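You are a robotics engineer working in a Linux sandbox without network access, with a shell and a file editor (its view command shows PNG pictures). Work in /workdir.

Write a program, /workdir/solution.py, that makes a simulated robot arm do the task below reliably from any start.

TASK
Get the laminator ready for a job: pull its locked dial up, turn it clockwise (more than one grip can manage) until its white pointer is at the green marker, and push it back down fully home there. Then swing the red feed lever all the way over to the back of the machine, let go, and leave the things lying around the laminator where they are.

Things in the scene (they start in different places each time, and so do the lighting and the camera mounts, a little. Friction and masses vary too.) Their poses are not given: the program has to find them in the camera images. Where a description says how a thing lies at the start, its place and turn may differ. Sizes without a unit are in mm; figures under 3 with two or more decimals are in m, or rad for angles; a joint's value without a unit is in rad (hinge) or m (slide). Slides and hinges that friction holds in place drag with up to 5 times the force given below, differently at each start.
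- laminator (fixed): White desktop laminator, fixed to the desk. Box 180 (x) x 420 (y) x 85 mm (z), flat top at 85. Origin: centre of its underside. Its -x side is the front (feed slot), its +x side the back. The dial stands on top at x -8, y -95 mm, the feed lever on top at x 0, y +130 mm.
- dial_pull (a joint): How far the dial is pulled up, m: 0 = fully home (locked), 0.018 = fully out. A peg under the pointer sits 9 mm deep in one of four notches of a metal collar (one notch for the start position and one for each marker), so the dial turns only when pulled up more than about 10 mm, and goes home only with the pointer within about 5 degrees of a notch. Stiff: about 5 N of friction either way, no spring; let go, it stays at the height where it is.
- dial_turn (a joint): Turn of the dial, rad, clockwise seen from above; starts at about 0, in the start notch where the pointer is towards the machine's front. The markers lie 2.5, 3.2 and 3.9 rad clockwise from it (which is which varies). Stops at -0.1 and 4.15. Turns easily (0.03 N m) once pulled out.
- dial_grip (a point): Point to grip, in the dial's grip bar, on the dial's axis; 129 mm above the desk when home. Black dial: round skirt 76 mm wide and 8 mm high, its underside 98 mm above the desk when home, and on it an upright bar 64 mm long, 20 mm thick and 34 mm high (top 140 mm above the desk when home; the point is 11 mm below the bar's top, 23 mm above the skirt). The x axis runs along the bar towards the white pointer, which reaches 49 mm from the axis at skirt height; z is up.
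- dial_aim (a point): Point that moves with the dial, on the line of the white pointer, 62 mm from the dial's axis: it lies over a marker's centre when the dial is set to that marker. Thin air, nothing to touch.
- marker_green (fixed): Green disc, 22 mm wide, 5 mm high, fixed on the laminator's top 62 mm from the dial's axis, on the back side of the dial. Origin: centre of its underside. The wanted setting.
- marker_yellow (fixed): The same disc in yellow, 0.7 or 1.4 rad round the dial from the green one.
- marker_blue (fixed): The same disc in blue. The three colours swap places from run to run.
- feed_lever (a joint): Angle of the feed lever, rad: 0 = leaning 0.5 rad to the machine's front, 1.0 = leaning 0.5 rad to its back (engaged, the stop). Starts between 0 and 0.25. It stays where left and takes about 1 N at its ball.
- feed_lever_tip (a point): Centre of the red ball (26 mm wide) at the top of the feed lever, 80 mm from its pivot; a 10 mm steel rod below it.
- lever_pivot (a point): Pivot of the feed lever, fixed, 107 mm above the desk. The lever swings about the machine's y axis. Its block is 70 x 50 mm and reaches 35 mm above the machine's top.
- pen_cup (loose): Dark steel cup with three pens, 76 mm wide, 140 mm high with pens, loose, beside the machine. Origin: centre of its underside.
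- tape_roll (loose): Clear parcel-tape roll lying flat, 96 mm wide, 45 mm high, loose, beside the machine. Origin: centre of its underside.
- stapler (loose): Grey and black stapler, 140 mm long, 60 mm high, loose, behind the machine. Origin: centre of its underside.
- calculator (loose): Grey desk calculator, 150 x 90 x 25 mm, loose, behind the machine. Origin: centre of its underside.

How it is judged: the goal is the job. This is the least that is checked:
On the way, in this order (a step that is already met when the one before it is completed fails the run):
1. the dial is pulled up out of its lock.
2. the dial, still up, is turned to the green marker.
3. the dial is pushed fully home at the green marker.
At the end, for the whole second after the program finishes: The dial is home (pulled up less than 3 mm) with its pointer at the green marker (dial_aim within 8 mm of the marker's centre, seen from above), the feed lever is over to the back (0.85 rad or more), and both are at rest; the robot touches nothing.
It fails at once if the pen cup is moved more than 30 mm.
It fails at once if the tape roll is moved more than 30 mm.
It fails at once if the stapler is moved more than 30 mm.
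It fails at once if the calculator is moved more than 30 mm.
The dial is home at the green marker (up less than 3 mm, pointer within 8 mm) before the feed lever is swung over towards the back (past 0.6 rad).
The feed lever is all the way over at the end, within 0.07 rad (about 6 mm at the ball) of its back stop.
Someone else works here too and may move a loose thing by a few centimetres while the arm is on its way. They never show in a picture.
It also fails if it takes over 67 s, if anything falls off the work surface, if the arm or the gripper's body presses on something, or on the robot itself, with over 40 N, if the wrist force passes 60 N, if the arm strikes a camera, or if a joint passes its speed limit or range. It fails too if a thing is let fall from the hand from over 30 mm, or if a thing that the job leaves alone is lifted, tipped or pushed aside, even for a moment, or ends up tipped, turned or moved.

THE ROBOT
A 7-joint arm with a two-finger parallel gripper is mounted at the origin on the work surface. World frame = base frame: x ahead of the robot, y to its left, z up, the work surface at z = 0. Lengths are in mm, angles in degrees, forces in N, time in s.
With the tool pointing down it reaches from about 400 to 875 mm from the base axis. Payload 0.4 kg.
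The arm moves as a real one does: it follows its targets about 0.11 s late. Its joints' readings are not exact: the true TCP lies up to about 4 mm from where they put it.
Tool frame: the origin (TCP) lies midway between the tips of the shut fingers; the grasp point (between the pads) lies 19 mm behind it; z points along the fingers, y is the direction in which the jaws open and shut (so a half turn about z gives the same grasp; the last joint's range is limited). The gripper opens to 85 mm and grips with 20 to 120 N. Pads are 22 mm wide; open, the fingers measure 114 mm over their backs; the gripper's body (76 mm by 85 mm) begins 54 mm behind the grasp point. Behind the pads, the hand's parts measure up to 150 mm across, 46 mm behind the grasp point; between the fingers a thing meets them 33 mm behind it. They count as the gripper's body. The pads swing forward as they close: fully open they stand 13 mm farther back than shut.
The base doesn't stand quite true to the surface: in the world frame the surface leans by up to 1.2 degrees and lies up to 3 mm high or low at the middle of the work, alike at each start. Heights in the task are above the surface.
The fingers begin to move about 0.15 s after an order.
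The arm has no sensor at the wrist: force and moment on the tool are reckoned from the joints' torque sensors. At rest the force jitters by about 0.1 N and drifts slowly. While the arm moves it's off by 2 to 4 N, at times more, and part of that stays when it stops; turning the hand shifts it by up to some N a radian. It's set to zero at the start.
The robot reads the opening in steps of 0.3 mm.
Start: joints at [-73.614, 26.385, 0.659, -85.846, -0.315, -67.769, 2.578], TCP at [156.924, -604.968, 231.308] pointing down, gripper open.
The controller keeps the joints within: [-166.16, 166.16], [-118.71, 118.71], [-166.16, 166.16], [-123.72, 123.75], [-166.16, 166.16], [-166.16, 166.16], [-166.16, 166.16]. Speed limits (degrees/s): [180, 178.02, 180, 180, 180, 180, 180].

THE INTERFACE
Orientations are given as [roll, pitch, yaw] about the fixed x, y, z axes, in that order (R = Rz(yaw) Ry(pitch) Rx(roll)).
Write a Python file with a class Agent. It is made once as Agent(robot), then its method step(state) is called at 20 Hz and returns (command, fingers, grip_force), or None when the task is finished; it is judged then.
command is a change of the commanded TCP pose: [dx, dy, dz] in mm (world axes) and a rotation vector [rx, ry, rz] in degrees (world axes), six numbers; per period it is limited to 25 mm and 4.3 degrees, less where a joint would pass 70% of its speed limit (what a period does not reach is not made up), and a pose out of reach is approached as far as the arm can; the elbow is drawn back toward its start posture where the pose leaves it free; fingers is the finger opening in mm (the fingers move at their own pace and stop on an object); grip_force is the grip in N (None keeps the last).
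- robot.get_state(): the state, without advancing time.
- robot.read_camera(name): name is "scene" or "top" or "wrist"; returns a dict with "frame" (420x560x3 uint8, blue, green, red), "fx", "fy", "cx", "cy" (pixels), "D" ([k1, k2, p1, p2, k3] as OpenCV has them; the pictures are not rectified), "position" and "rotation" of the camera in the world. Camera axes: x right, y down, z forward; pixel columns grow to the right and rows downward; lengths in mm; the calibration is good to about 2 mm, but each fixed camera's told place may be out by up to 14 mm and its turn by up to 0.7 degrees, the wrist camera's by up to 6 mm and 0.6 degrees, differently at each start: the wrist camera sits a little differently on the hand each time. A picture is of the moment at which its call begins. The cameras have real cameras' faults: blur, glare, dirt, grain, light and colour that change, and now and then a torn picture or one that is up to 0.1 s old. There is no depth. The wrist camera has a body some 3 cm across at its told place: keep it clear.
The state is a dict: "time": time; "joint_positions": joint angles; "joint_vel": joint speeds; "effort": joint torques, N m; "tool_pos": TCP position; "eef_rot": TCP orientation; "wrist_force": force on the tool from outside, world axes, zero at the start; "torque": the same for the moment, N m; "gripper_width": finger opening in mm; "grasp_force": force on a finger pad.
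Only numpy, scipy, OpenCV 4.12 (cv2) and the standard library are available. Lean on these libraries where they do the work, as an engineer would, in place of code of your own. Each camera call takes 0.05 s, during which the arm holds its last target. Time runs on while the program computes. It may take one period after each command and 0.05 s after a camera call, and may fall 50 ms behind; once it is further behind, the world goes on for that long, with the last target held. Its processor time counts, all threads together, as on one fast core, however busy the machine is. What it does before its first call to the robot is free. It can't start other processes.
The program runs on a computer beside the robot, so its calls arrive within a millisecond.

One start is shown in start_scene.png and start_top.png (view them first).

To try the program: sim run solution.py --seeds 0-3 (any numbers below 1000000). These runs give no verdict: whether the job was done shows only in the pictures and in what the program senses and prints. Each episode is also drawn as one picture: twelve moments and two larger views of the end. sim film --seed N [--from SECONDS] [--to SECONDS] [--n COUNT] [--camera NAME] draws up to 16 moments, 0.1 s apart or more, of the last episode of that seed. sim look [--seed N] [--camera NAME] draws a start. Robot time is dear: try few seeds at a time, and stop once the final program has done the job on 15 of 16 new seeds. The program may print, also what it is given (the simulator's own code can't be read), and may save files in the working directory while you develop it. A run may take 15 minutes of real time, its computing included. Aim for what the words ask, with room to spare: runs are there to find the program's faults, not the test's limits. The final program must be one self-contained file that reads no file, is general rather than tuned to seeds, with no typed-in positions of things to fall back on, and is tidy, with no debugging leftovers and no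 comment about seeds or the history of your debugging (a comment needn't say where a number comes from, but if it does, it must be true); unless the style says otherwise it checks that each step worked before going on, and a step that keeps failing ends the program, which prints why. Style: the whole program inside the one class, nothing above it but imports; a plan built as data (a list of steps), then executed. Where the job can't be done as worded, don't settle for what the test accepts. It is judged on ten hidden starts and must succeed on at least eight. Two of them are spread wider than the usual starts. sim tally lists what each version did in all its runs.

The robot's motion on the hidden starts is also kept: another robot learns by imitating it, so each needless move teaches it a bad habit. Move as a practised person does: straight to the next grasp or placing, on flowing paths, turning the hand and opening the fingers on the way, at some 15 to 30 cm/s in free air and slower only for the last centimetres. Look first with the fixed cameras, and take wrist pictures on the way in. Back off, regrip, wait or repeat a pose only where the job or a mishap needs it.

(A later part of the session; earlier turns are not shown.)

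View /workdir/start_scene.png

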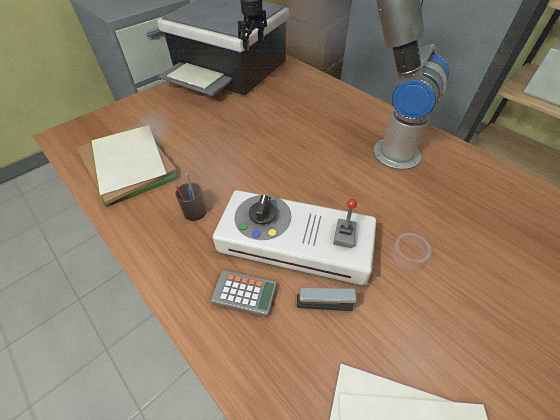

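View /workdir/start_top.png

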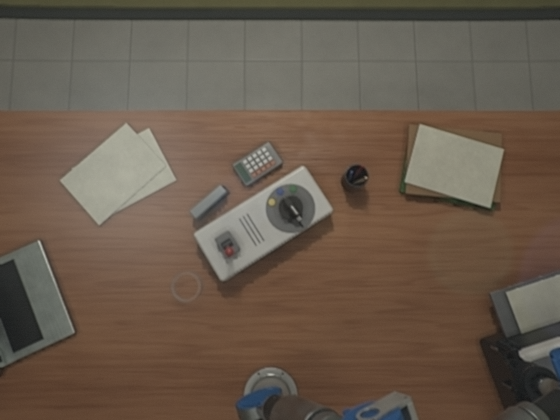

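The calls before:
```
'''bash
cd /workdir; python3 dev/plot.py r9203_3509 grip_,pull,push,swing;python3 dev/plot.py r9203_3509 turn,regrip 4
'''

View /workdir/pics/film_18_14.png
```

```text
3.75 grip_dial  [  0.1  -0.6 124.9] [  0.0   0.0 117.6] y 6.8 6.9 F [0.0 0.0 0.0] M [-0.8 -0.3 -0.1] w 46.4 g 0 q7 -4
3.80 grip_dial  [  0.1  -0.8 121.9] [  0.0   0.0 117.3] y 6.9 6.9 F [0.6 0.4 1.7] M [ 0.6  0.7 -0.8] w 46.0 g 0 q7 -4
3.85 grip_dial  [  0.1  -1.1 119.9] [  0.0   0.0 117.1] y 6.9 6.9 F [0.0 1.5 0.8] M [-0.8 -0.0 -0.6] w 46.0 g 0 q7 -4
3.90 grip_dial  [ -0.0  -1.0 118.7] [  0.0   0.0 117.1] y 6.9 6.9 F [-0.6  2.2  2.1] M [ 0.1  0.1 -0.1] w 46.0 g 0 q7 -4
3.95 grip_dial  [ -0.3  -0.8 118.0] [  0.0   0.0 117.0] y 6.9 6.9 F [0.1 2.3 1.3] M [-0.7  0.1 -0.9] w 40.1 g 0 q7 -5
4.00 grip_dial  [ -0.7  -0.6 117.6] [  0.0   0.0 117.0] y 6.9 6.9 F [0.1 1.8 2.0] M [ 0.0  0.4 -0.7] w 32.9 g 0 q7 -5
4.05 grip_dial  [ -1.1  -0.4 117.4] [  0.0   0.0 117.0] y 6.9 6.9 F [-0.2  1.6  1.9] M [-0.1  0.1 -0.3] w 25.3 g 0 q7 -5
4.10 pull       [ -1.2  -1.8 117.8] [  0.0   0.0 117.8] y 7.0 6.9 F [-1.0  1.4 12.5] M [1.4 3.2 0.1] w 18.7 g 63 q7 -5
4.15 pull       [ -1.3  -1.7 117.9] [  0.0   0.0 118.5] y 6.9 6.9 F [ 1.8 -0.6  3.3] M [-4.7 -1.3 -0.8] w 18.7 g 62 q7 -5
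4.20 pull       [ -1.3  -1.7 117.9] [  0.0   0.0 119.3] y 6.9 6.9 F [ 2.0 -1.7  1.0] M [-6.0 -2.0 -0.8] w 18.7 g 62 q7 -5
4.25 pull       [ -1.3  -1.7 117.9] [  0.0   0.0 120.0] y 6.9 6.9 F [ 2.4 -2.4 -2.6] M [-7.7 -3.2 -0.7] w 18.7 g 61 q7 -5
4.30 pull       [ -1.3  -1.6 117.9] [  0.0  -0.0 120.8] y 6.9 6.9 F [ 3.4 -3.3 -7.2] M [-9.0 -5.1 -0.7] w 18.7 g 60 q7 -5
4.35 pull       [ -1.4  -1.6 118.0] [  0.1  -0.0 121.5] y 6.9 6.9 F [  5.2  -4.3 -11.7] M [-10.0  -8.1  -0.9] w 18.7 g 60 q7 -6
4.40 pull       [ -1.4  -1.6 118.2] [  0.1  -0.1 122.3] y 6.9 6.9 F [  5.3  -4.3 -12.0] M [-10.3  -9.5  -0.6] w 18.7 g 60 q7 -6
4.45 pull       [ -1.4  -1.6 118.7] [  0.2  -0.1 123.0] y 6.9 6.9 F [  5.9  -4.6 -11.5] M [-9.9 -9.0 -1.0] w 18.7 g 60 q7 -6
4.50 pull       [ -1.4  -1.6 119.2] [  0.2  -0.2 123.8] y 6.9 6.9 F [  5.6  -4.8 -10.9] M [-9.2 -9.0 -0.7] w 18.7 g 60 q7 -6
4.55 pull       [ -1.4  -1.6 119.8] [  0.3  -0.2 124.5] y 6.9 6.9 F [  5.1  -4.0 -11.4] M [-9.8 -9.5 -0.4] w 18.7 g 60 q7 -6
4.60 pull       [ -1.4  -1.6 120.3] [  0.3  -0.2 125.3] y 6.9 6.9 F [  5.3  -4.3 -11.4] M [-9.8 -9.6 -0.5] w 18.7 g 60 q7 -6
4.65 pull       [ -1.4  -1.6 120.8] [  0.3  -0.3 126.0] y 6.9 6.9 F [  5.3  -4.5 -11.9] M [-10.0  -9.8  -0.4] w 18.7 g 60 q7 -6
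4.70 pull       [ -1.3  -1.6 121.3] [  0.4  -0.3 126.8] y 6.9 6.9 F [  5.0  -5.0 -12.5] M [-10.3 -10.2   0.1] w 18.7 g 60 q7 -6
4.75 pull       [ -1.3  -1.6 121.8] [  0.4  -0.4 127.5] y 6.9 6.9 F [  5.2  -4.3 -12.4] M [-10.5 -10.3  -0.3] w 18.7 g 60 q7 -7
4.80 pull       [ -1.3  -1.6 122.3] [  0.5  -0.4 128.3] y 6.9 6.9 F [  5.1  -4.4 -12.5] M [-10.3 -10.4  -0.2] w 18.7 g 60 q7 -7
4.85 pull       [ -1.3  -1.7 122.8] [  0.5  -0.4 129.0] y 6.9 6.9 F [  5.6  -4.6 -12.8] M [-10.6 -10.5  -0.6] w 18.7 g 60 q7 -7
4.90 pull       [ -1.3  -1.7 123.3] [  0.6  -0.5 129.8] y 6.9 6.9 F [  6.0  -4.8 -13.2] M [-10.9 -10.5  -0.9] w 18.7 g 60 q7 -7
4.95 pull       [ -1.3  -1.7 123.8] [  0.6  -0.5 130.5] y 6.9 6.9 F [  5.7  -4.7 -12.7] M [-10.2 -10.5  -0.6] w 18.7 g 60 q7 -7
5.00 pull       [ -1.3  -1.7 124.2] [  0.7  -0.6 131.3] y 6.9 6.9 F [  5.0  -4.9 -12.5] M [ -9.9 -10.8   0.1] w 18.7 g 60 q7 -7
5.05 pull       [ -1.3  -1.7 124.7] [  0.7  -0.6 132.0] y 6.9 6.9 F [  4.8  -4.4 -11.9] M [ -9.4 -10.8   0.3] w 18.7 g 60 q7 -7
5.10 pull       [ -1.3  -1.7 125.2] [  0.8  -0.6 132.8] y 6.9 6.9 F [  4.9  -4.3 -12.3] M [ -9.8 -11.0   0.2] w 18.7 g 60 q7 -7
5.15 pull       [ -1.3  -1.7 125.7] [  0.8  -0.7 133.5] y 6.9 6.9 F [  5.6  -4.4 -12.8] M [-10.2 -11.0  -0.5] w 18.7 g 60 q7 -7
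5.20 pull       [ -1.3  -1.7 126.2] [  0.9  -0.7 134.3] y 6.9 6.9 F [  6.0  -4.7 -13.0] M [-10.1 -11.0  -0.8] w 18.7 g 60 q7 -7
5.25 pull       [ -1.3  -1.7 126.7] [  0.9  -0.7 135.0] y 6.9 6.9 F [  5.9  -4.1 -12.8] M [-10.2 -11.1  -0.8] w 18.7 g 60 q7 -7
5.30 pull       [ -1.3  -1.7 127.2] [  1.0  -0.8 135.8] y 6.9 6.9 F [  5.8  -4.1 -13.2] M [-10.4 -11.4  -0.7] w 18.7 g 60 q7 -8
5.35 pull       [ -1.3  -1.7 127.7] [  1.0  -0.8 136.5] y 6.9 6.9 F [  5.6  -5.1 -14.3] M [-11.0 -11.9  -0.2] w 18.7 g 60 q7 -8
5.40 pull       [ -1.2  -1.7 128.2] [  1.1  -0.9 137.3] y 6.9 6.9 F [  5.4  -5.8 -14.3] M [-10.6 -12.1   0.3] w 18.7 g 60 q7 -8
5.45 pull       [ -1.2  -1.7 128.7] [  1.1  -0.9 138.0] y 6.9 6.9 F [  5.7  -5.5 -13.6] M [-10.0 -11.7  -0.1] w 18.7 g 60 q7 -8
5.50 pull       [ -1.2  -1.7 129.1] [  1.2  -1.0 138.8] y 6.9 6.9 F [  5.5  -5.8 -13.8] M [ -9.8 -12.0   0.2] w 18.7 g 60 q7 -8
5.55 pull       [ -1.2  -1.7 129.7] [  1.2  -1.0 139.5] y 6.9 6.9 F [  5.5  -6.4 -14.7] M [-10.1 -12.2   0.4] w 18.7 g 60 q7 -8
5.60 pull       [ -1.2  -1.7 130.4] [  1.3  -1.1 140.3] y 6.9 6.9 F [  5.4  -5.5 -15.4] M [-11.0 -12.3   0.0] w 18.7 g 60 q7 -8
5.65 pull       [ -1.2  -1.7 131.2] [  1.3  -1.1 141.0] y 6.9 6.9 F [  4.9  -4.6 -15.3] M [-11.1 -12.2   0.3] w 18.7 g 60 q7 -8
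5.70 pull       [ -1.2  -1.7 131.9] [  1.4  -1.2 141.8] y 6.9 6.9 F [  5.6  -5.2 -14.5] M [ -9.9 -11.4  -0.4] w 18.7 g 60 q7 -8
5.75 pull       [ -1.2  -1.7 132.7] [  1.4  -1.2 142.3] y 6.9 6.9 F [  6.0  -5.1 -14.3] M [ -9.6 -10.9  -0.8] w 18.7 g 60 q7 -8
5.80 pull       [ -1.2  -1.7 133.4] [  1.5  -1.3 141.8] y 6.9 6.9 F [  5.3  -5.2 -13.9] M [ -9.2 -11.0  -0.2] w 18.7 g 60 q7 -8
5.85 pull       [ -1.1  -1.8 134.1] [  1.5  -1.3 140.3] y 6.9 6.9 F [  5.1  -5.1 -14.0] M [ -9.1 -10.6  -0.1] w 18.7 g 60 q7 -8
5.90 pull       [ -1.1  -1.8 134.4] [  1.5  -1.4 138.8] y 6.9 6.9 F [  4.9  -4.8 -13.5] M [-8.5 -9.6 -0.4] w 18.7 g 60 q7 -8
5.95 pull       [ -1.2  -1.8 134.5] [  1.6  -1.4 137.3] y 6.9 6.9 F [  6.1  -5.2 -13.4] M [ -8.0 -11.4  -0.5] w 18.7 g 60 q7 -8
6.00 pull       [ -1.1  -1.8 134.6] [  1.6  -1.5 136.1] y 6.9 6.9 F [  4.9  -5.2 -12.4] M [-7.2 -9.2 -0.2] w 18.7 g 60 q7 -9
6.05 pull       [ -1.1  -1.8 134.6] [  1.7  -1.5 135.4] y 6.9 6.9 F [  3.4  -4.8 -11.9] M [-6.2 -5.3 -0.4] w 18.7 g 60 q7 -9
6.10 pull       [ -1.0  -1.8 134.6] [  1.7  -1.5 135.1] y 6.9 6.9 F [  1.7  -4.0 -11.5] M [-5.6 -2.0 -0.3] w 18.7 g 60 q7 -9
6.15 pull       [ -1.0  -1.8 134.6] [  1.7  -1.5 135.0] y 6.9 6.9 F [  0.6  -3.8 -11.7] M [-5.6  0.5 -0.2] w 18.7 g 60 q7 -9
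12.25 push       [ -1.2  -2.2 136.4] [  1.3  -1.7 134.0] y 6.1 3.5 F [-0.8 -1.2 -7.7] M [-5.0  4.3  0.2] w 18.7 g 61 q7 -13
12.30 push       [ -1.2  -2.1 136.4] [  1.3  -1.7 133.3] y 4.9 3.5 F [-0.8 -2.6 -6.5] M [-3.6  4.9  0.5] w 18.7 g 61 q7 -12
12.35 push       [ -1.1  -2.1 136.4] [  1.3  -1.7 132.5] y 4.2 3.5 F [-2.3 -1.5 -3.0] M [-3.2  7.6  0.4] w 18.7 g 61 q7 -11
12.40 push       [ -1.1  -2.2 136.3] [  1.3  -1.7 131.8] y 3.9 3.5 F [-4.8 -1.2  3.0] M [-1.7 12.8  0.5] w 18.7 g 62 q7 -11
12.45 push       [ -1.0  -2.2 136.3] [  1.2  -1.7 131.0] y 3.7 3.5 F [-7.4  0.3 10.3] M [-0.1 19.0  0.2] w 18.7 g 63 q7 -10
12.50 push       [ -0.9  -2.2 136.1] [  1.1  -1.7 130.3] y 3.6 3.5 F [-8.1  1.1 11.8] M [-0.1 21.0 -0.3] w 18.7 g 63 q7 -10
12.55 push       [ -0.9  -2.2 135.9] [  1.1  -1.7 129.5] y 3.6 3.5 F [-7.3  1.0 11.5] M [-0.2 20.1 -0.6] w 18.7 g 63 q7 -10
12.60 push       [ -0.9  -2.2 135.7] [  1.0  -1.7 128.8] y 3.5 3.5 F [-8.3  1.0 11.7] M [ 0.8 22.0 -0.3] w 18.7 g 63 q7 -10
12.65 push       [ -0.9  -2.2 135.4] [  0.9  -1.7 128.0] y 3.5 3.5 F [-9.6  1.1 12.2] M [ 1.0 24.7 -0.5] w 18.7 g 63 q7 -10
12.70 push       [ -0.8  -2.2 135.0] [  0.8  -1.7 127.3] y 3.5 3.5 F [-11.2   0.7  12.3] M [-0.9 27.5 -0.4] w 18.7 g 63 q7 -10
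12.75 push       [ -0.8  -2.2 134.4] [  0.6  -1.7 126.5] y 3.5 3.5 F [-11.8   1.5  12.5] M [-1.1 28.4 -0.3] w 18.7 g 63 q7 -10
12.80 push       [ -0.8  -2.2 133.7] [  0.5  -1.7 125.8] y 3.4 3.5 F [-12.3   2.5  13.2] M [-0.3 27.8  0.2] w 18.7 g 63 q7 -10
12.85 push       [ -0.8  -2.2 132.9] [  0.3  -1.6 125.0] y 3.5 3.5 F [-12.3   1.8  13.2] M [-0.3 27.4  0.6] w 18.7 g 63 q7 -10
12.90 push       [ -0.8  -2.2 132.2] [  0.2  -1.6 124.3] y 3.5 3.5 F [-12.1   2.6  13.1] M [-0.8 27.0  0.2] w 18.7 g 63 q7 -10
12.95 push       [ -0.9  -2.2 131.5] [  0.1  -1.6 123.5] y 3.5 3.5 F [-12.7   2.5  13.0] M [-1.0 26.4  1.0] w 18.7 g 63 q7 -10
13.00 push       [ -0.9  -2.2 130.8] [ -0.1  -1.6 122.8] y 3.5 3.5 F [-12.1   1.9  12.7] M [-1.1 26.0  0.7] w 18.7 g 63 q7 -10
13.05 push       [ -0.9  -2.1 130.1] [ -0.2  -1.5 122.0] y 3.5 3.5 F [-11.6   2.1  12.3] M [-1.7 25.7  0.3] w 18.7 g 63 q7 -10
13.10 push       [ -0.9  -2.1 129.4] [ -0.3  -1.5 121.3] y 3.5 3.5 F [-11.2   2.3  11.9] M [-2.2 25.2  0.0] w 18.7 g 63 q7 -10
13.15 push       [ -0.9  -2.1 128.7] [ -0.5  -1.5 120.5] y 3.5 3.5 F [-11.2   1.9  12.1] M [-1.7 24.8  0.3] w 18.7 g 63 q7 -10
13.20 push       [ -0.9  -2.1 127.9] [ -0.6  -1.5 119.8] y 3.5 3.5 F [-11.0   2.3  12.0] M [-2.2 24.4  0.2] w 18.7 g 63 q7 -10
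13.25 push       [ -1.0  -2.1 127.2] [ -0.7  -1.4 119.0] y 3.5 3.5 F [-10.5   2.7  11.8] M [-2.5 24.3 -0.3] w 18.7 g 63 q7 -10
13.30 push       [ -1.0  -2.1 126.5] [ -0.8  -1.4 118.3] y 3.5 3.5 F [-10.7   1.9  12.5] M [-1.6 24.0  0.4] w 18.7 g 63 q7 -10
13.35 push       [ -1.0  -2.1 125.8] [ -0.9  -1.4 117.5] y 3.5 3.5 F [-11.1   2.3  12.5] M [-1.7 23.5  0.7] w 18.7 g 63 q7 -10
13.40 push       [ -1.0  -2.1 125.1] [ -1.0  -1.4 116.8] y 3.5 3.5 F [-11.2   1.9  12.2] M [-1.9 23.0  0.9] w 18.7 g 63 q7 -10
13.45 push       [ -1.0  -2.1 124.4] [ -1.2  -1.3 116.0] y 3.5 3.5 F [-10.8   1.1  12.1] M [-1.9 22.8  0.9] w 18.7 g 63 q7 -10
13.50 push       [ -1.0  -2.1 123.6] [ -1.3  -1.3 115.3] y 3.5 3.5 F [-10.8   1.0  11.8] M [-2.0 22.4  1.1] w 18.7 g 63 q7 -10
13.55 push       [ -1.1  -2.1 122.9] [ -1.4  -1.3 114.5] y 3.5 3.5 F [-11.0   0.7  11.5] M [-2.1 21.7  1.5] w 18.7 g 63 q7 -10
13.60 push       [ -1.1  -2.1 122.2] [ -1.5  -1.3 113.8] y 3.5 3.5 F [-10.9  -0.2  11.8] M [-1.4 21.7  1.9] w 18.7 g 63 q7 -10
13.65 push       [ -1.1  -2.1 121.5] [ -1.6  -1.3 113.0] y 3.5 3.5 F [-10.5   0.3  12.8] M [-0.8 21.8  1.5] w 18.7 g 63 q7 -10
13.70 push       [ -1.1  -2.1 120.8] [ -1.7  -1.3 112.3] y 3.5 3.5 F [-8.5 -0.2 11.9] M [-1.3 22.0 -0.2] w 18.7 g 63 q7 -10
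13.75 push       [ -1.1  -2.1 120.0] [ -1.8  -1.3 111.5] y 3.5 3.5 F [-9.0 -0.4 12.1] M [-1.1 21.5  0.4] w 18.7 g 63 q7 -10
13.80 push       [ -1.1  -2.1 119.3] [ -1.9  -1.3 110.8] y 3.5 3.5 F [-9.5  0.9 11.7] M [-1.9 20.9  0.7] w 18.7 g 63 q7 -10
13.85 push       [ -1.1  -2.1 118.9] [ -2.0  -1.3 110.3] y 3.5 3.5 F [-11.2   1.7  21.4] M [ 0.4 24.1  0.9] w 18.7 g 65 q7 -10
13.90 push       [ -1.0  -2.1 118.9] [ -2.2  -1.3 110.8] y 3.5 3.5 F [-12.5   2.4  24.2] M [ 1.2 27.2  0.9] w 18.7 g 65 q7 -10
13.95 push       [ -1.0  -2.1 118.8] [ -2.3  -1.2 112.3] y 3.5 3.5 F [-13.7   3.0  26.3] M [ 2.0 29.6  1.0] w 18.7 g 65 q7 -10
14.00 push       [ -1.0  -2.1 118.8] [ -2.5  -1.2 113.8] y 3.5 3.5 F [-13.9   3.3  28.9] M [ 2.9 30.7  0.8] w 18.7 g 66 q7 -10
14.05 push       [ -1.0  -2.1 118.8] [ -2.7  -1.2 115.3] y 3.5 3.5 F [-14.3   3.5  29.7] M [ 3.3 31.8  0.6] w 18.7 g 66 q7 -10
14.10 push       [ -1.0  -2.1 118.8] [ -2.8  -1.1 116.5] y 3.5 3.5 F [-13.3   3.5  29.3] M [ 3.0 29.8  0.5] w 18.7 g 66 q7 -10
14.15 push       [ -1.1  -2.1 118.8] [ -2.9  -1.1 117.2] y 3.5 3.5 F [-10.9   2.8  27.3] M [ 2.0 25.1  0.3] w 18.7 g 66 q7 -10
17.05 swing      [-17.2 222.0 170.0] [-14.1 225.0 169.9] y 6.8 6.9 F [ -4.8 -11.8  12.2] M [-18.8   2.5  -1.1] w 24.6 g 19 q7 14
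17.10 swing      [-17.3 221.8 170.0] [-11.0 225.0 170.7] y 6.7 6.9 F [-3.1 -3.6 10.5] M [-7.0  1.0 -0.5] w 24.6 g 23 q7 14
17.15 swing      [-17.3 221.9 170.1] [ -7.9 225.0 171.4] y 6.8 6.9 F [-5.0 -4.9  7.2] M [-9.3  4.3 -0.8] w 24.6 g 23 q7 14
17.20 swing      [-16.8 221.9 170.2] [ -4.8 225.0 172.0] y 6.8 6.9 F [-6.3 -5.6  7.4] M [-9.9  6.0 -0.6] w 24.6 g 23 q7 14
17.25 swing      [-14.7 222.0 170.8] [ -1.6 225.0 172.4] y 6.9 6.9 F [-6.7 -6.7  8.0] M [-15.7   5.8  -1.0] w 24.6 g 23 q7 14
17.30 swing      [-11.9 222.0 171.5] [  1.6 225.0 172.7] y 6.9 6.9 F [-7.3 -8.2  8.4] M [-19.0   5.7  -0.4] w 24.6 g 23 q7 14
17.35 swing      [ -9.0 222.1 172.2] [  4.8 225.0 172.9] y 6.9 6.9 F [ -6.8 -10.8  10.3] M [-19.7   6.9  -0.8] w 24.6 g 23 q7 14
17.40 swing      [ -5.9 222.1 172.7] [  8.0 225.0 173.0] y 6.9 6.9 F [ -6.4 -10.3  12.3] M [-18.6   8.1  -1.3] w 24.6 g 23 q7 14
17.45 swing      [ -2.5 222.1 173.1] [ 11.2 225.0 172.9] y 6.9 6.9 F [ -7.1 -10.6  11.8] M [-18.3   6.3   0.3] w 24.6 g 23 q7 14
17.50 swing      [  0.8 222.1 173.4] [ 14.4 225.0 172.7] y 6.9 6.9 F [ -5.7 -10.4  10.4] M [-19.2   5.7  -0.8] w 24.6 g 23 q7 13
17.55 swing      [  4.2 222.1 173.5] [ 17.6 225.0 172.4] y 6.9 6.9 F [ -5.1 -11.0   8.9] M [-18.8   4.8  -0.6] w 24.6 g 23 q7 13
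17.60 swing      [  7.6 222.1 173.5] [ 20.7 225.0 172.0] y 6.9 6.9 F [-5.7 -9.0  8.9] M [-17.8   4.1  -0.2] w 24.6 g 23 q7 13
17.65 swing      [ 11.0 222.1 173.4] [ 23.9 225.0 171.4] y 6.9 6.9 F [-4.2 -9.0  7.5] M [-17.6   3.6  -1.0] w 24.6 g 23 q7 13
17.70 swing      [ 14.4 222.1 173.1] [ 27.0 225.0 170.7] y 6.9 6.9 F [-5.9 -7.8  9.0] M [-14.6   3.1   0.8] w 24.6 g 23 q7 13
17.75 swing      [ 17.7 222.1 172.7] [ 30.1 225.0 169.9] y 6.9 6.9 F [-5.3 -7.4  7.8] M [-13.8   2.8   0.4] w 24.6 g 23 q7 13
17.80 swing      [ 21.0 222.0 172.2] [ 33.2 225.0 168.9] y 6.8 6.9 F [-5.4 -6.0  6.9] M [-13.1   2.2   0.5] w 24.6 g 23 q7 13
17.85 swing      [ 24.2 222.0 171.5] [ 36.2 225.0 167.9] y 6.8 6.9 F [-4.8 -6.8  6.7] M [-10.9   2.3   0.7] w 24.6 g 23 q7 13
17.90 swing      [ 27.4 222.0 170.7] [ 36.9 225.0 167.6] y 6.8 6.9 F [-5.2 -4.8  6.2] M [-9.8  1.9  0.8] w 24.6 g 23 q7 13
17.95 swing      [ 30.6 222.0 169.8] [ 37.7 225.0 167.3] y 6.8 6.9 F [-4.7 -5.2  7.4] M [-7.1  2.0  1.1] w 24.6 g 23 q7 13
18.00 swing      [ 33.2 222.0 168.9] [ 38.4 225.0 167.0] y 6.8 6.9 F [-2.4 -5.2  8.7] M [-8.4  1.3 -0.5] w 24.6 g 23 q7 13
18.05 swing      [ 35.0 222.0 168.3] [ 39.1 225.0 166.7] y 6.8 6.9 F [-2.4 -6.4  7.6] M [-9.3  0.8 -0.3] w 24.6 g 23 q7 13
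18.10 swing      [ 35.9 222.0 167.9] [ 39.9 225.0 166.4] y 6.8 6.9 F [-1.4 -7.2  7.2] M [-10.2   1.1  -1.2] w 24.6 g 23 q7 13
18.15 swing      [ 36.6 222.1 167.7] [ 40.6 225.0 166.0] y 6.8 6.9 F [-2.0 -7.6  6.9] M [-11.2   1.2  -0.9] w 24.6 g 23 q7 13
18.20 swing      [ 37.2 222.1 167.4] [ 41.3 225.0 165.7] y 6.8 6.9 F [-2.5 -8.0  7.3] M [-11.4   1.2  -0.6] w 24.6 g 23 q7 13
18.25 swing      [ 37.9 222.1 167.2] [ 42.1 225.0 165.4] y 6.8 6.9 F [-2.4 -7.9  7.5] M [-12.2   1.2  -0.9] w 24.6 g 23 q7 13
18.30 swing      [ 38.6 222.1 166.9] [ 42.8 225.0 165.0] y 6.8 6.9 F [-3.3 -8.7  6.8] M [-13.0   0.3   0.3] w 24.6 g 23 q7 13
18.35 swing      [ 39.3 222.1 166.5] [ 43.5 225.0 164.7] y 6.8 6.9 F [-2.8 -8.6  6.7] M [-14.0   0.2  -0.4] w 24.6 g 23 q7 13
18.40 swing      [ 40.0 222.1 166.2] [ 44.2 225.0 164.3] y 6.8 6.9 F [-1.9 -8.3  6.5] M [-14.7   0.3  -1.3] w 24.6 g 23 q7 13
18.45 swing      [ 40.8 222.2 165.9] [ 44.9 225.0 164.0] y 6.8 6.9 F [-1.5 -9.5  7.0] M [-14.6   0.4  -1.1] w 24.6 g 23 q7 13
18.50 swing      [ 41.5 222.2 165.5] [ 45.6 225.0 163.6] y 6.9 6.9 F [-1.5 -9.2  7.0] M [-15.1   0.4  -1.4] w 24.6 g 23 q7 13
18.55 swing      [ 42.2 222.2 165.2] [ 46.3 225.0 163.2] y 6.9 6.9 F [-0.9 -9.7  7.1] M [-15.4   0.3  -1.7] w 24.6 g 23 q7 13
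18.60 swing      [ 42.9 222.2 164.8] [ 47.0 225.0 162.8] y 6.9 6.9 F [ -1.1 -10.1   6.2] M [-16.6  -0.2  -1.5] w 24.6 g 23 q7 13
18.65 swing      [ 43.7 222.2 164.5] [ 47.7 225.0 162.4] y 6.9 6.9 F [ -1.4 -10.3   6.8] M [-16.1  -0.4  -1.1] w 24.6 g 23 q7 13
18.70 swing      [ 44.4 222.2 164.1] [ 48.4 225.0 162.0] y 6.9 6.9 F [ -1.5 -10.9   7.4] M [-15.7  -0.3  -0.9] w 24.6 g 23 q7 13
18.75 swing      [ 45.0 222.2 163.7] [ 49.1 225.0 161.6] y 6.9 6.9 F [ -1.5 -10.2   8.2] M [-15.3  -0.3  -1.0] w 24.6 g 23 q7 13
18.80 swing      [ 45.7 222.2 163.3] [ 49.8 225.0 161.2] y 6.9 6.9 F [-1.8 -9.8  7.6] M [-16.5  -0.7  -0.8] w 24.6 g 23 q7 12
18.85 swing      [ 46.4 222.2 163.0] [ 50.5 225.0 160.8] y 6.9 6.9 F [-1.6 -9.8  8.2] M [-16.5  -0.0  -0.7] w 24.6 g 23 q7 12
18.90 swing      [ 46.5 222.2 162.8] [ 51.2 225.0 160.4] y 6.9 6.9 F [-6.9 -9.8 15.2] M [-15.8   8.7  -0.7] w 24.6 g 23 q7 12
18.95 swing      [ 46.6 222.2 162.8] [ 51.8 225.0 159.9] y 6.9 6.9 F [-9.6 -9.3 18.2] M [-16.2  13.4  -0.8] w 24.6 g 24 q7 12
19.00 swing      [ 46.6 222.2 162.7] [ 52.5 225.0 159.5] y 6.9 6.9 F [-12.5  -9.5  20.1] M [-17.4  17.1  -0.6] w 24.6 g 24 q7 12
19.05 swing      [ 46.7 222.2 162.6] [ 53.2 225.0 159.0] y 6.9 6.9 F [-14.6  -9.3  23.8] M [-17.8  22.0  -1.0] w 24.6 g 24 q7 12
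6.25 turn       [ -1.0  -1.8 134.5] [  1.7  -1.5 134.8] y 6.9 5.2 F [-0.5 -2.9 -6.7] M [-5.1  3.2 -0.4] w 18.7 g 61 q7 -9
6.45 turn       [ -0.9  -1.8 134.5] [  1.7  -1.6 134.8] y 3.2 -5.1 F [-2.9 -1.7 -8.2] M [-6.4  5.7  0.4] w 18.7 g 61 q7 -6
6.65 turn       [ -0.9  -1.7 134.5] [  1.6  -1.6 134.8] y -8.9 -21.2 F [-4.3  0.1 -5.9] M [-5.2  8.0  1.1] w 18.7 g 61 q7 5
6.85 turn       [ -0.8  -1.5 134.5] [  1.5  -1.6 134.8] y -24.7 -37.2 F [-5.1 -0.7 -7.8] M [-6.5  7.9  2.0] w 18.7 g 61 q7 20
7.05 turn       [ -0.7  -1.3 134.5] [  1.4  -1.6 134.8] y -40.8 -53.3 F [-3.9 -1.1 -8.8] M [-7.1  8.7  1.2] w 18.7 g 61 q7 34
7.25 turn       [ -0.5  -1.2 134.6] [  1.3  -1.6 134.8] y -56.8 -69.3 F [-3.6 -1.0 -8.2] M [-5.9  7.9  1.7] w 18.7 g 61 q7 49
7.45 turn       [ -0.3  -1.1 134.6] [  1.3  -1.6 134.8] y -72.2 -81.1 F [-2.5 -1.2 -7.6] M [-4.9  8.1  0.7] w 18.7 g 61 q7 63
7.65 regrip     [ -0.2  -1.1 134.6] [  1.3  -1.6 134.8] y -82.1 -84.8 F [-4.0 -1.3 -7.9] M [-4.6  7.8  1.1] w 18.7 g 61 q7 72
7.85 regrip     [  0.9  -0.8 135.0] [  1.3  -1.6 134.8] y -84.7 -84.8 F [-1.1  0.3  1.9] M [-0.4  0.8  0.1] w 24.6 g 0 q7 75
8.05 regrip     [  3.3  -1.0 134.7] [  1.3  -1.6 134.8] y -84.5 -81.3 F [0.4 1.1 0.7] M [-0.5  0.6  0.5] w 54.3 g 0 q7 75
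8.25 regrip     [  4.0  -2.1 135.5] [  1.3  -1.6 134.8] y -78.8 -68.7 F [-1.7  0.2 -1.2] M [-1.1  1.7  0.3] w 82.0 g 0 q7 70
8.45 regrip     [  3.9  -2.1 135.6] [  1.3  -1.6 134.8] y -65.1 -52.7 F [-1.1  2.0  0.8] M [-1.2  0.1  1.9] w 85.1 g 0 q7 58
8.65 regrip     [  4.0  -2.2 135.7] [  1.3  -1.6 134.8] y -49.1 -36.7 F [-1.0  0.8  1.8] M [ 0.2 -0.6  0.9] w 85.1 g 0 q7 44
8.85 regrip     [  3.9  -2.2 135.7] [  1.3  -1.6 134.8] y -33.1 -20.6 F [-1.6  1.6  0.3] M [-1.6 -0.3  1.9] w 85.1 g 0 q7 29
9.05 regrip     [  3.9  -2.2 135.7] [  1.3  -1.6 134.8] y -17.1 -4.6 F [0.6 0.1 1.6] M [ 0.4  0.5 -1.1] w 85.1 g 0 q7 14
9.25 regrip     [  3.9  -2.2 135.7] [  1.3  -1.6 134.8] y -1.0 11.5 F [-0.2  0.9  1.5] M [-0.1  0.1 -0.2] w 85.1 g 0 q7 -0
9.45 regrip     [  3.9  -2.2 135.7] [  1.3  -1.6 134.8] y 15.0 27.5 F [1.6 0.9 1.6] M [-0.1  0.9 -2.0] w 85.1 g 0 q7 -15
9.65 regrip     [  3.9  -2.2 135.7] [  1.3  -1.6 134.8] y 31.0 43.6 F [-1.0  1.8  0.8] M [-0.9 -0.8 -0.3] w 85.1 g 0 q7 -31
9.85 regrip     [  3.9  -2.2 135.7] [  1.3  -1.6 134.8] y 47.1 59.6 F [ 1.0  0.8 -0.3] M [-1.0 -0.8 -1.1] w 85.1 g 0 q7 -46
10.05 regrip     [  4.0  -2.2 135.7] [  1.3  -1.6 134.8] y 63.1 75.6 F [2.8 2.0 0.5] M [-1.1  0.7 -2.7] w 85.1 g 0 q7 -61
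10.25 regrip     [  4.1  -2.2 135.7] [  1.3  -1.6 134.8] y 79.0 89.2 F [0.4 1.8 1.2] M [-0.7  0.2 -1.5] w 79.6 g 0 q7 -76
10.45 regrip     [  4.1  -2.2 135.8] [  1.3  -1.6 134.8] y 90.8 95.1 F [0.0 0.0 0.0] M [-0.2 -1.0 -1.2] w 51.2 g 0 q7 -88
10.65 regrip     [  3.5  -2.7 135.7] [  1.3  -1.6 134.8] y 95.0 95.2 F [-0.0  0.3  1.0] M [-0.6 -0.2 -1.5] w 40.1 g 0 q7 -92
10.85 turn       [ -0.1  -2.9 135.4] [  1.2  -1.6 134.8] y 95.2 93.5 F [-2.6  1.3  6.8] M [-0.8  4.2 -1.5] w 18.7 g 63 q7 -93
11.05 turn       [ -0.3  -2.8 135.7] [  1.2  -1.6 134.8] y 91.5 83.2 F [  3.4  -0.8 -13.7] M [-5.9 -8.1 -2.2] w 18.7 g 60 q7 -90
11.25 turn       [ -0.5  -2.8 136.4] [  1.3  -1.7 134.8] y 79.4 67.1 F [  3.5  -4.3 -11.0] M [-5.0 -2.7  1.3] w 18.7 g 60 q7 -79
11.45 turn       [ -0.7  -2.8 136.4] [  1.3  -1.7 134.8] y 63.6 51.1 F [  0.7  -3.2 -10.0] M [-5.1 -0.5  0.6] w 18.7 g 61 q7 -65
11.65 turn       [ -0.9  -2.6 136.4] [  1.3  -1.7 134.8] y 47.6 35.1 F [  1.1  -2.4 -10.2] M [-5.8  0.4 -0.3] w 18.7 g 61 q7 -50
11.85 turn       [ -1.0  -2.5 136.4] [  1.3  -1.7 134.8] y 31.5 19.0 F [  1.2  -2.0 -10.6] M [-6.7  1.4 -1.0] w 18.7 g 61 q7 -36
12.05 turn       [ -1.1  -2.3 136.4] [  1.3  -1.7 134.8] y 16.1 7.2 F [-0.1 -1.6 -8.2] M [-5.1  3.5 -0.2] w 18.7 g 61 q7 -22
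```

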